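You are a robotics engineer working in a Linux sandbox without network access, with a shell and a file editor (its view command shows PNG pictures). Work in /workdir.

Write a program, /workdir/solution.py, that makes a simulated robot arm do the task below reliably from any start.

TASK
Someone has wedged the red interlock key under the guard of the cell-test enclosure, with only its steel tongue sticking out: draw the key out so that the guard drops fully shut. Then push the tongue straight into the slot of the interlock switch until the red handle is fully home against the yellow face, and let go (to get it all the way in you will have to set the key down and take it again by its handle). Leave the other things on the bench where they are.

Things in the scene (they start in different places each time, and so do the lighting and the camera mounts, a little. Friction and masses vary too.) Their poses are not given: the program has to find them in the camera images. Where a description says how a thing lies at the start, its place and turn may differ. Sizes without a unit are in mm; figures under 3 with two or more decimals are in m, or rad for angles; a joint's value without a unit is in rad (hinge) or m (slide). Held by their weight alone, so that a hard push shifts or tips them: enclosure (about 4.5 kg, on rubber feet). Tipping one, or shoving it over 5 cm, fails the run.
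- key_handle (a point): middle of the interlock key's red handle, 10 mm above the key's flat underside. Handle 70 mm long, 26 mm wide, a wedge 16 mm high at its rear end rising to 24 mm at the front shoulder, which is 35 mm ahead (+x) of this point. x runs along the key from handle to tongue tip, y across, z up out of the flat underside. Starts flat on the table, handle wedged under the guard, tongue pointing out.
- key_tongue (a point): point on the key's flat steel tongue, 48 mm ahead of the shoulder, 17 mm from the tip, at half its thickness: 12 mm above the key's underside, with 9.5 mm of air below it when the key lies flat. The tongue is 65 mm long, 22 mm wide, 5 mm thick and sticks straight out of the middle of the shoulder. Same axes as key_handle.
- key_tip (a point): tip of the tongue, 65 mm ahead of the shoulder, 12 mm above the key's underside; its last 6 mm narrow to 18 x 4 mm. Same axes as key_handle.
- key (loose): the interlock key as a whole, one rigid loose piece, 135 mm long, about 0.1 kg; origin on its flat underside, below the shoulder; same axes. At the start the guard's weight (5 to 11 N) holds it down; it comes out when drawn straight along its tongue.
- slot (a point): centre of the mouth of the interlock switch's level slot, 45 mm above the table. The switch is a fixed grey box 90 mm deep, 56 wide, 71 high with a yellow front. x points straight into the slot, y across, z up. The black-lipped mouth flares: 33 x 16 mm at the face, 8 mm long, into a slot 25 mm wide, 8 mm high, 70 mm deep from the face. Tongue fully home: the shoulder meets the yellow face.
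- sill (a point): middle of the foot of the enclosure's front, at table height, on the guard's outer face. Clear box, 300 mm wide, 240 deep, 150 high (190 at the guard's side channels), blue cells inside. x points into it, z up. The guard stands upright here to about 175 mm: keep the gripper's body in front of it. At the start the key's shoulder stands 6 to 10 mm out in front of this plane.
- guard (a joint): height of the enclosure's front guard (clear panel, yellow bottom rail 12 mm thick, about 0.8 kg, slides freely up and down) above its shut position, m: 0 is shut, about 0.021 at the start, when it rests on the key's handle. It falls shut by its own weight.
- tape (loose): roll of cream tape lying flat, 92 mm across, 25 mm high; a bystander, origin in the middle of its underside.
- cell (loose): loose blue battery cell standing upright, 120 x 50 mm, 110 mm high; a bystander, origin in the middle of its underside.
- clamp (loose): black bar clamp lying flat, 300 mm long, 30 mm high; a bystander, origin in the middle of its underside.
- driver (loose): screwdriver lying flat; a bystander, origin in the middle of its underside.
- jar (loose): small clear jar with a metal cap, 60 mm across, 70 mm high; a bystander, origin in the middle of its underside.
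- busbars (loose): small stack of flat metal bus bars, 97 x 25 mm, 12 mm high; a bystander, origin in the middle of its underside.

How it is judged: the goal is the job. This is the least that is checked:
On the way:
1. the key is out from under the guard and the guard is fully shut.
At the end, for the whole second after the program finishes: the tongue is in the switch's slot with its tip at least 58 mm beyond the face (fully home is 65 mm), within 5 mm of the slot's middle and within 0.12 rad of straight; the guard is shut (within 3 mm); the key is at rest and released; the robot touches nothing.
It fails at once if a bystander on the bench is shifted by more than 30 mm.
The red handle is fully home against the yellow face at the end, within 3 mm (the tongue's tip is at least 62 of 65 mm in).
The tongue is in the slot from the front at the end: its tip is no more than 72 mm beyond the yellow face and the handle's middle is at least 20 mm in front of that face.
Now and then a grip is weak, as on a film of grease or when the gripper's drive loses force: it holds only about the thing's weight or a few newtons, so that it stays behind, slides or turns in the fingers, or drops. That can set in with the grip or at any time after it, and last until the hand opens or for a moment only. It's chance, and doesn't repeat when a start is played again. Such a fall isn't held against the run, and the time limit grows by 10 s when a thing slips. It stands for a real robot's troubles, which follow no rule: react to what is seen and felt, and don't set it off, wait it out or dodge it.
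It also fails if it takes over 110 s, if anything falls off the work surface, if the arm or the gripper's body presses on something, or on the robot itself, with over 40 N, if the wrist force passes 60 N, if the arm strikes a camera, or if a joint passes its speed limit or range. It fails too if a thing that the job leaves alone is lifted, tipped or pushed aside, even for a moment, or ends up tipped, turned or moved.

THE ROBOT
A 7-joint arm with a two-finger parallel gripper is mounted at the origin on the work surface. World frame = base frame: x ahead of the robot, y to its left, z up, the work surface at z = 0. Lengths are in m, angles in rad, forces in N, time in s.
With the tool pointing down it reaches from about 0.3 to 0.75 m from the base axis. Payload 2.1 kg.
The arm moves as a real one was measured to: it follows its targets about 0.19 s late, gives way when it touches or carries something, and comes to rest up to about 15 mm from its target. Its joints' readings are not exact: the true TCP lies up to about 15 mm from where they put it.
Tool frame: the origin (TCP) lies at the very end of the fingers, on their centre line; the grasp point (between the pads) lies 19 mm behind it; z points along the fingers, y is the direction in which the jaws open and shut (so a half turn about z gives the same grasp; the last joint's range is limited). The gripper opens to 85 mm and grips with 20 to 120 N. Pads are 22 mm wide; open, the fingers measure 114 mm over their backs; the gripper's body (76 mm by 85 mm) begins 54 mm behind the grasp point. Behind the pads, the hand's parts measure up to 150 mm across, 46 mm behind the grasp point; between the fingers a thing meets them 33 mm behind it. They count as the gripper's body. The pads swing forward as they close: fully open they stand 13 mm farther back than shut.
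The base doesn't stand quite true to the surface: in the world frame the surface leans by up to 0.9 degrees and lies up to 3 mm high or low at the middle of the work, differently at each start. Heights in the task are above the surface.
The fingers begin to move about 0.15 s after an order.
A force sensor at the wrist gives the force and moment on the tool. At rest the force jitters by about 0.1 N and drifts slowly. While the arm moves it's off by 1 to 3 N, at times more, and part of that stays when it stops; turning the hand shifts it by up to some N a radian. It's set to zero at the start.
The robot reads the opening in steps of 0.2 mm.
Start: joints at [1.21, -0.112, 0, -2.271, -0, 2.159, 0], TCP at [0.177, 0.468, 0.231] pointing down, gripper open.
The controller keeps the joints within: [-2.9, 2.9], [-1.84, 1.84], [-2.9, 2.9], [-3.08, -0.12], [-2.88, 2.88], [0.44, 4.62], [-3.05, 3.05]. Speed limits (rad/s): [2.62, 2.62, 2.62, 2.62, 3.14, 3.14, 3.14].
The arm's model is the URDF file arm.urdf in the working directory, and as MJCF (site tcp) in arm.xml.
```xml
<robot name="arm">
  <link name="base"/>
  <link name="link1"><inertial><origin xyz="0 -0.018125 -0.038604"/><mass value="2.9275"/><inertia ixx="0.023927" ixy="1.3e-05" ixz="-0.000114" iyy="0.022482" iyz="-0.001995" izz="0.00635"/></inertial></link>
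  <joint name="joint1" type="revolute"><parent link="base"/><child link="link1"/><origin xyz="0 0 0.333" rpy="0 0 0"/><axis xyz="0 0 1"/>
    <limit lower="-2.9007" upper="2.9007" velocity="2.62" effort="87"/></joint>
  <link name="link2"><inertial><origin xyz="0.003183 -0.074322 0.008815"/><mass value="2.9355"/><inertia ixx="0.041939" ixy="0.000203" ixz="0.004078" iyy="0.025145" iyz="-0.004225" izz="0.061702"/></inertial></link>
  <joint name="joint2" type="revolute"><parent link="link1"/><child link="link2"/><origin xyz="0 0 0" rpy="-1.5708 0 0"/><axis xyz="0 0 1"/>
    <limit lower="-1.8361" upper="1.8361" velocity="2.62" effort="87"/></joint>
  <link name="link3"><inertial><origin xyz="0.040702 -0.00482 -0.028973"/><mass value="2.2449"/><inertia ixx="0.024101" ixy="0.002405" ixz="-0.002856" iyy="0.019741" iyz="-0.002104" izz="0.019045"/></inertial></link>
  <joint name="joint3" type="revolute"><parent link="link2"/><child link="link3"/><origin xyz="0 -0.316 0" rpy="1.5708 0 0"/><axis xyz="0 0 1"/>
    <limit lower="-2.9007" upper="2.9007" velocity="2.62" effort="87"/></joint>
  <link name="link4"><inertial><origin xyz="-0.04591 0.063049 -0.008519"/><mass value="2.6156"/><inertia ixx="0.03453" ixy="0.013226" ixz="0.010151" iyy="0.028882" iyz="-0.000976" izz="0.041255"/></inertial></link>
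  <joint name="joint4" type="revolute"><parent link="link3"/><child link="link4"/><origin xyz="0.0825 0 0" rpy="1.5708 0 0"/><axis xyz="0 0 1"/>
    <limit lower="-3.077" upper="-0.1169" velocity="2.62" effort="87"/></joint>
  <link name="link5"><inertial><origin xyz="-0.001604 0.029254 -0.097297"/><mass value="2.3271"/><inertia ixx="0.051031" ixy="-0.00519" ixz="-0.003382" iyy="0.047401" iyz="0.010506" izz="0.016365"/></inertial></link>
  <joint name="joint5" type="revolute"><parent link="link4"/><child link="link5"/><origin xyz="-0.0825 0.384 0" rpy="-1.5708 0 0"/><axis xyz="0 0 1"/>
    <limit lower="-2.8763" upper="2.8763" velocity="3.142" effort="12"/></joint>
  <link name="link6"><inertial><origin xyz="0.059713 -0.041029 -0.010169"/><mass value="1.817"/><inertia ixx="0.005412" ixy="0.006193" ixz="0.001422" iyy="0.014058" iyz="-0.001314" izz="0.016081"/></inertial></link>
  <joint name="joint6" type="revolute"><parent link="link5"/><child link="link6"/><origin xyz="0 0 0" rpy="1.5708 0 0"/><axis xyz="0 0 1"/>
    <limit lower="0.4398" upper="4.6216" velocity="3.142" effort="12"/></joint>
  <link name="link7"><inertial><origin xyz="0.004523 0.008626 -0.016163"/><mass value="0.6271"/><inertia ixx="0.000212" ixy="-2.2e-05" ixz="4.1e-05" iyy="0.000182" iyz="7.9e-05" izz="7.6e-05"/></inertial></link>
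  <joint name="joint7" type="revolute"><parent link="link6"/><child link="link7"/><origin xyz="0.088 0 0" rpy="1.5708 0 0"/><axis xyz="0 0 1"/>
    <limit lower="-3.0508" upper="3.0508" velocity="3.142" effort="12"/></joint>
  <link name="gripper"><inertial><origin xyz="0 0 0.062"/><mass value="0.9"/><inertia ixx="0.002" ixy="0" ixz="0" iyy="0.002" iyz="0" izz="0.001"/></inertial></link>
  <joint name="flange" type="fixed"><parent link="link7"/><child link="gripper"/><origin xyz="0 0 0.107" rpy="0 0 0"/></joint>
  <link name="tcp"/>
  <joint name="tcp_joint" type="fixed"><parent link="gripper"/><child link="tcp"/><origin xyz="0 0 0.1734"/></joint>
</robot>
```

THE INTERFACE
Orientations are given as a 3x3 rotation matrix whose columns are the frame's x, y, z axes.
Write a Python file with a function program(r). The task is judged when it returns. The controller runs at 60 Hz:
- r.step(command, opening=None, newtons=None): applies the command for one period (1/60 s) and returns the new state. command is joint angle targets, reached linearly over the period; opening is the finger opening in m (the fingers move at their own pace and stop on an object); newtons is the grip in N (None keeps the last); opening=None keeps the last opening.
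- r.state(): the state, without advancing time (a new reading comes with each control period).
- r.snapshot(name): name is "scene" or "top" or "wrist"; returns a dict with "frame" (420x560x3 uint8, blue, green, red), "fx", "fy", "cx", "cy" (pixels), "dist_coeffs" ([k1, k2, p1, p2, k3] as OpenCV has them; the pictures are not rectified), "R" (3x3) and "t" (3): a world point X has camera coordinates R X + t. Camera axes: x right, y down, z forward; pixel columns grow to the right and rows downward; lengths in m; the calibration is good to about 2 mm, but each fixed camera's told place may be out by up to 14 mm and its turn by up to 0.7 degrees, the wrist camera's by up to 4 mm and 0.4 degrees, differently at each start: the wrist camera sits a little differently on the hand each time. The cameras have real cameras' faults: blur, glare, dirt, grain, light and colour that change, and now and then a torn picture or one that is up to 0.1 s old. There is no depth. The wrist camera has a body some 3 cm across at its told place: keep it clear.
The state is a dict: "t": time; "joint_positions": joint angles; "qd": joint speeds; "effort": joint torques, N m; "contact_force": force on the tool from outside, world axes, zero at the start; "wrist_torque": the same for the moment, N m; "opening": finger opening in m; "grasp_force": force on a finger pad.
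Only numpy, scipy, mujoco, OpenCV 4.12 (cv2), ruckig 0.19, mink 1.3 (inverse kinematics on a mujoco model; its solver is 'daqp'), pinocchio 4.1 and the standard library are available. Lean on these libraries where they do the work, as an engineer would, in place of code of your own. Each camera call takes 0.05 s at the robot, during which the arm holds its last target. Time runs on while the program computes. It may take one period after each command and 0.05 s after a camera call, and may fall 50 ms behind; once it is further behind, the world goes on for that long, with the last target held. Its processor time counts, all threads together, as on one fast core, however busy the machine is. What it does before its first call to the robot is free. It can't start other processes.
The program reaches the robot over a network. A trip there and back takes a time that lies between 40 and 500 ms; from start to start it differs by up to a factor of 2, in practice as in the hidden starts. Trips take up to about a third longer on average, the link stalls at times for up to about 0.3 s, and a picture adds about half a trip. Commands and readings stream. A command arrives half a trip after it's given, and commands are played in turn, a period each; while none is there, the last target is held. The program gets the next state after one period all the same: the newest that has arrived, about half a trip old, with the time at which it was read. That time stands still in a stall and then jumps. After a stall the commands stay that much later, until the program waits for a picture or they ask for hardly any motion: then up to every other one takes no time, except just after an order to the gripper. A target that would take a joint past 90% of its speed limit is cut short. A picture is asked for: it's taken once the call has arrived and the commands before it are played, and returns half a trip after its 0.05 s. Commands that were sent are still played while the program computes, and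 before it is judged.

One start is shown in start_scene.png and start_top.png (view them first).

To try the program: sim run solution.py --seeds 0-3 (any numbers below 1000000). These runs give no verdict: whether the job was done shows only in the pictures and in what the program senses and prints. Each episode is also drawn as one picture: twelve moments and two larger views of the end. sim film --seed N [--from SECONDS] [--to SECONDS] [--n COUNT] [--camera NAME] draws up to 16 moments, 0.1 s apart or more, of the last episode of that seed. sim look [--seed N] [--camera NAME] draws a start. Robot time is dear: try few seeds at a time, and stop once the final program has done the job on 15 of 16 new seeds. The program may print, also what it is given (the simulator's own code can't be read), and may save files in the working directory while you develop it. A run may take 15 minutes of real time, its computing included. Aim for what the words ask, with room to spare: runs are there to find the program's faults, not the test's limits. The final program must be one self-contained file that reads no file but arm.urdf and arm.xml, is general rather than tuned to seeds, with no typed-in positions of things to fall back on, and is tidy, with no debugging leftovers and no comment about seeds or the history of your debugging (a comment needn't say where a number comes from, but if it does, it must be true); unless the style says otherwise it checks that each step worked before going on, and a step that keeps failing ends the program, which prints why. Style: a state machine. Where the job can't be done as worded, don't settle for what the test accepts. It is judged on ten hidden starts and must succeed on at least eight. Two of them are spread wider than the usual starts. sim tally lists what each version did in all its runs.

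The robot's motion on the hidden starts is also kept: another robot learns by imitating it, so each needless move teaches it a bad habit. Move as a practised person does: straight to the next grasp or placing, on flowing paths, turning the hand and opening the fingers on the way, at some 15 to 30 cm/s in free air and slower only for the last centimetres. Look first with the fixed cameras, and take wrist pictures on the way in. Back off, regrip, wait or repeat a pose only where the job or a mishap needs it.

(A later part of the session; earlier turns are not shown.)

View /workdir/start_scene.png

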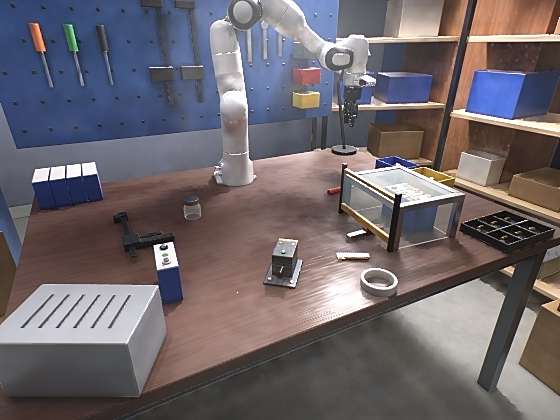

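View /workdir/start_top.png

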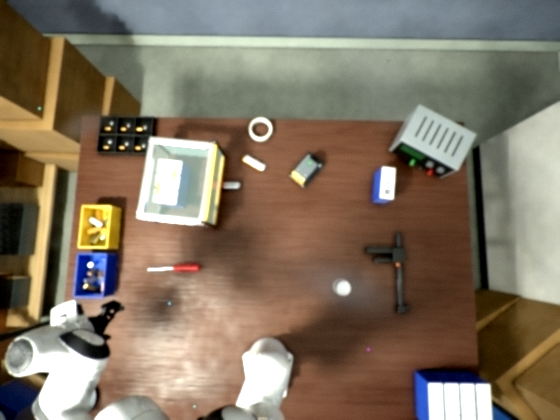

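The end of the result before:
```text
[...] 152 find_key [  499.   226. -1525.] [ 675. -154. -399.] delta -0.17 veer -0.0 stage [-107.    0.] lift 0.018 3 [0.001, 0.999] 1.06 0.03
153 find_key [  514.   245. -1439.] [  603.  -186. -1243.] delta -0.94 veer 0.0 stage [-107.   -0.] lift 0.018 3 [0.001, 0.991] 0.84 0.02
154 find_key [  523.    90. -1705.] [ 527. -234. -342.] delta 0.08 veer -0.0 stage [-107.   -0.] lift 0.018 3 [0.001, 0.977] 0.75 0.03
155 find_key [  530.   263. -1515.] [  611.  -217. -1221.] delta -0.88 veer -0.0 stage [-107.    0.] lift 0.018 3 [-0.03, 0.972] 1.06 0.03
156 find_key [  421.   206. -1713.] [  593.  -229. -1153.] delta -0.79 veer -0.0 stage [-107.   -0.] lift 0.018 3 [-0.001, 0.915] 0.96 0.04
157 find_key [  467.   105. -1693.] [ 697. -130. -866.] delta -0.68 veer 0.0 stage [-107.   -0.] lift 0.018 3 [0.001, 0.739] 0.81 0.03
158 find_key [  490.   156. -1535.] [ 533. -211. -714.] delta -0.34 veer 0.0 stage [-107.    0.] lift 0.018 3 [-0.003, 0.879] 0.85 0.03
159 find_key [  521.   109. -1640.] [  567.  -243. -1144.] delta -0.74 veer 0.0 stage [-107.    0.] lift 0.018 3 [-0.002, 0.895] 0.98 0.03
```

View /workdir/pics/z.png

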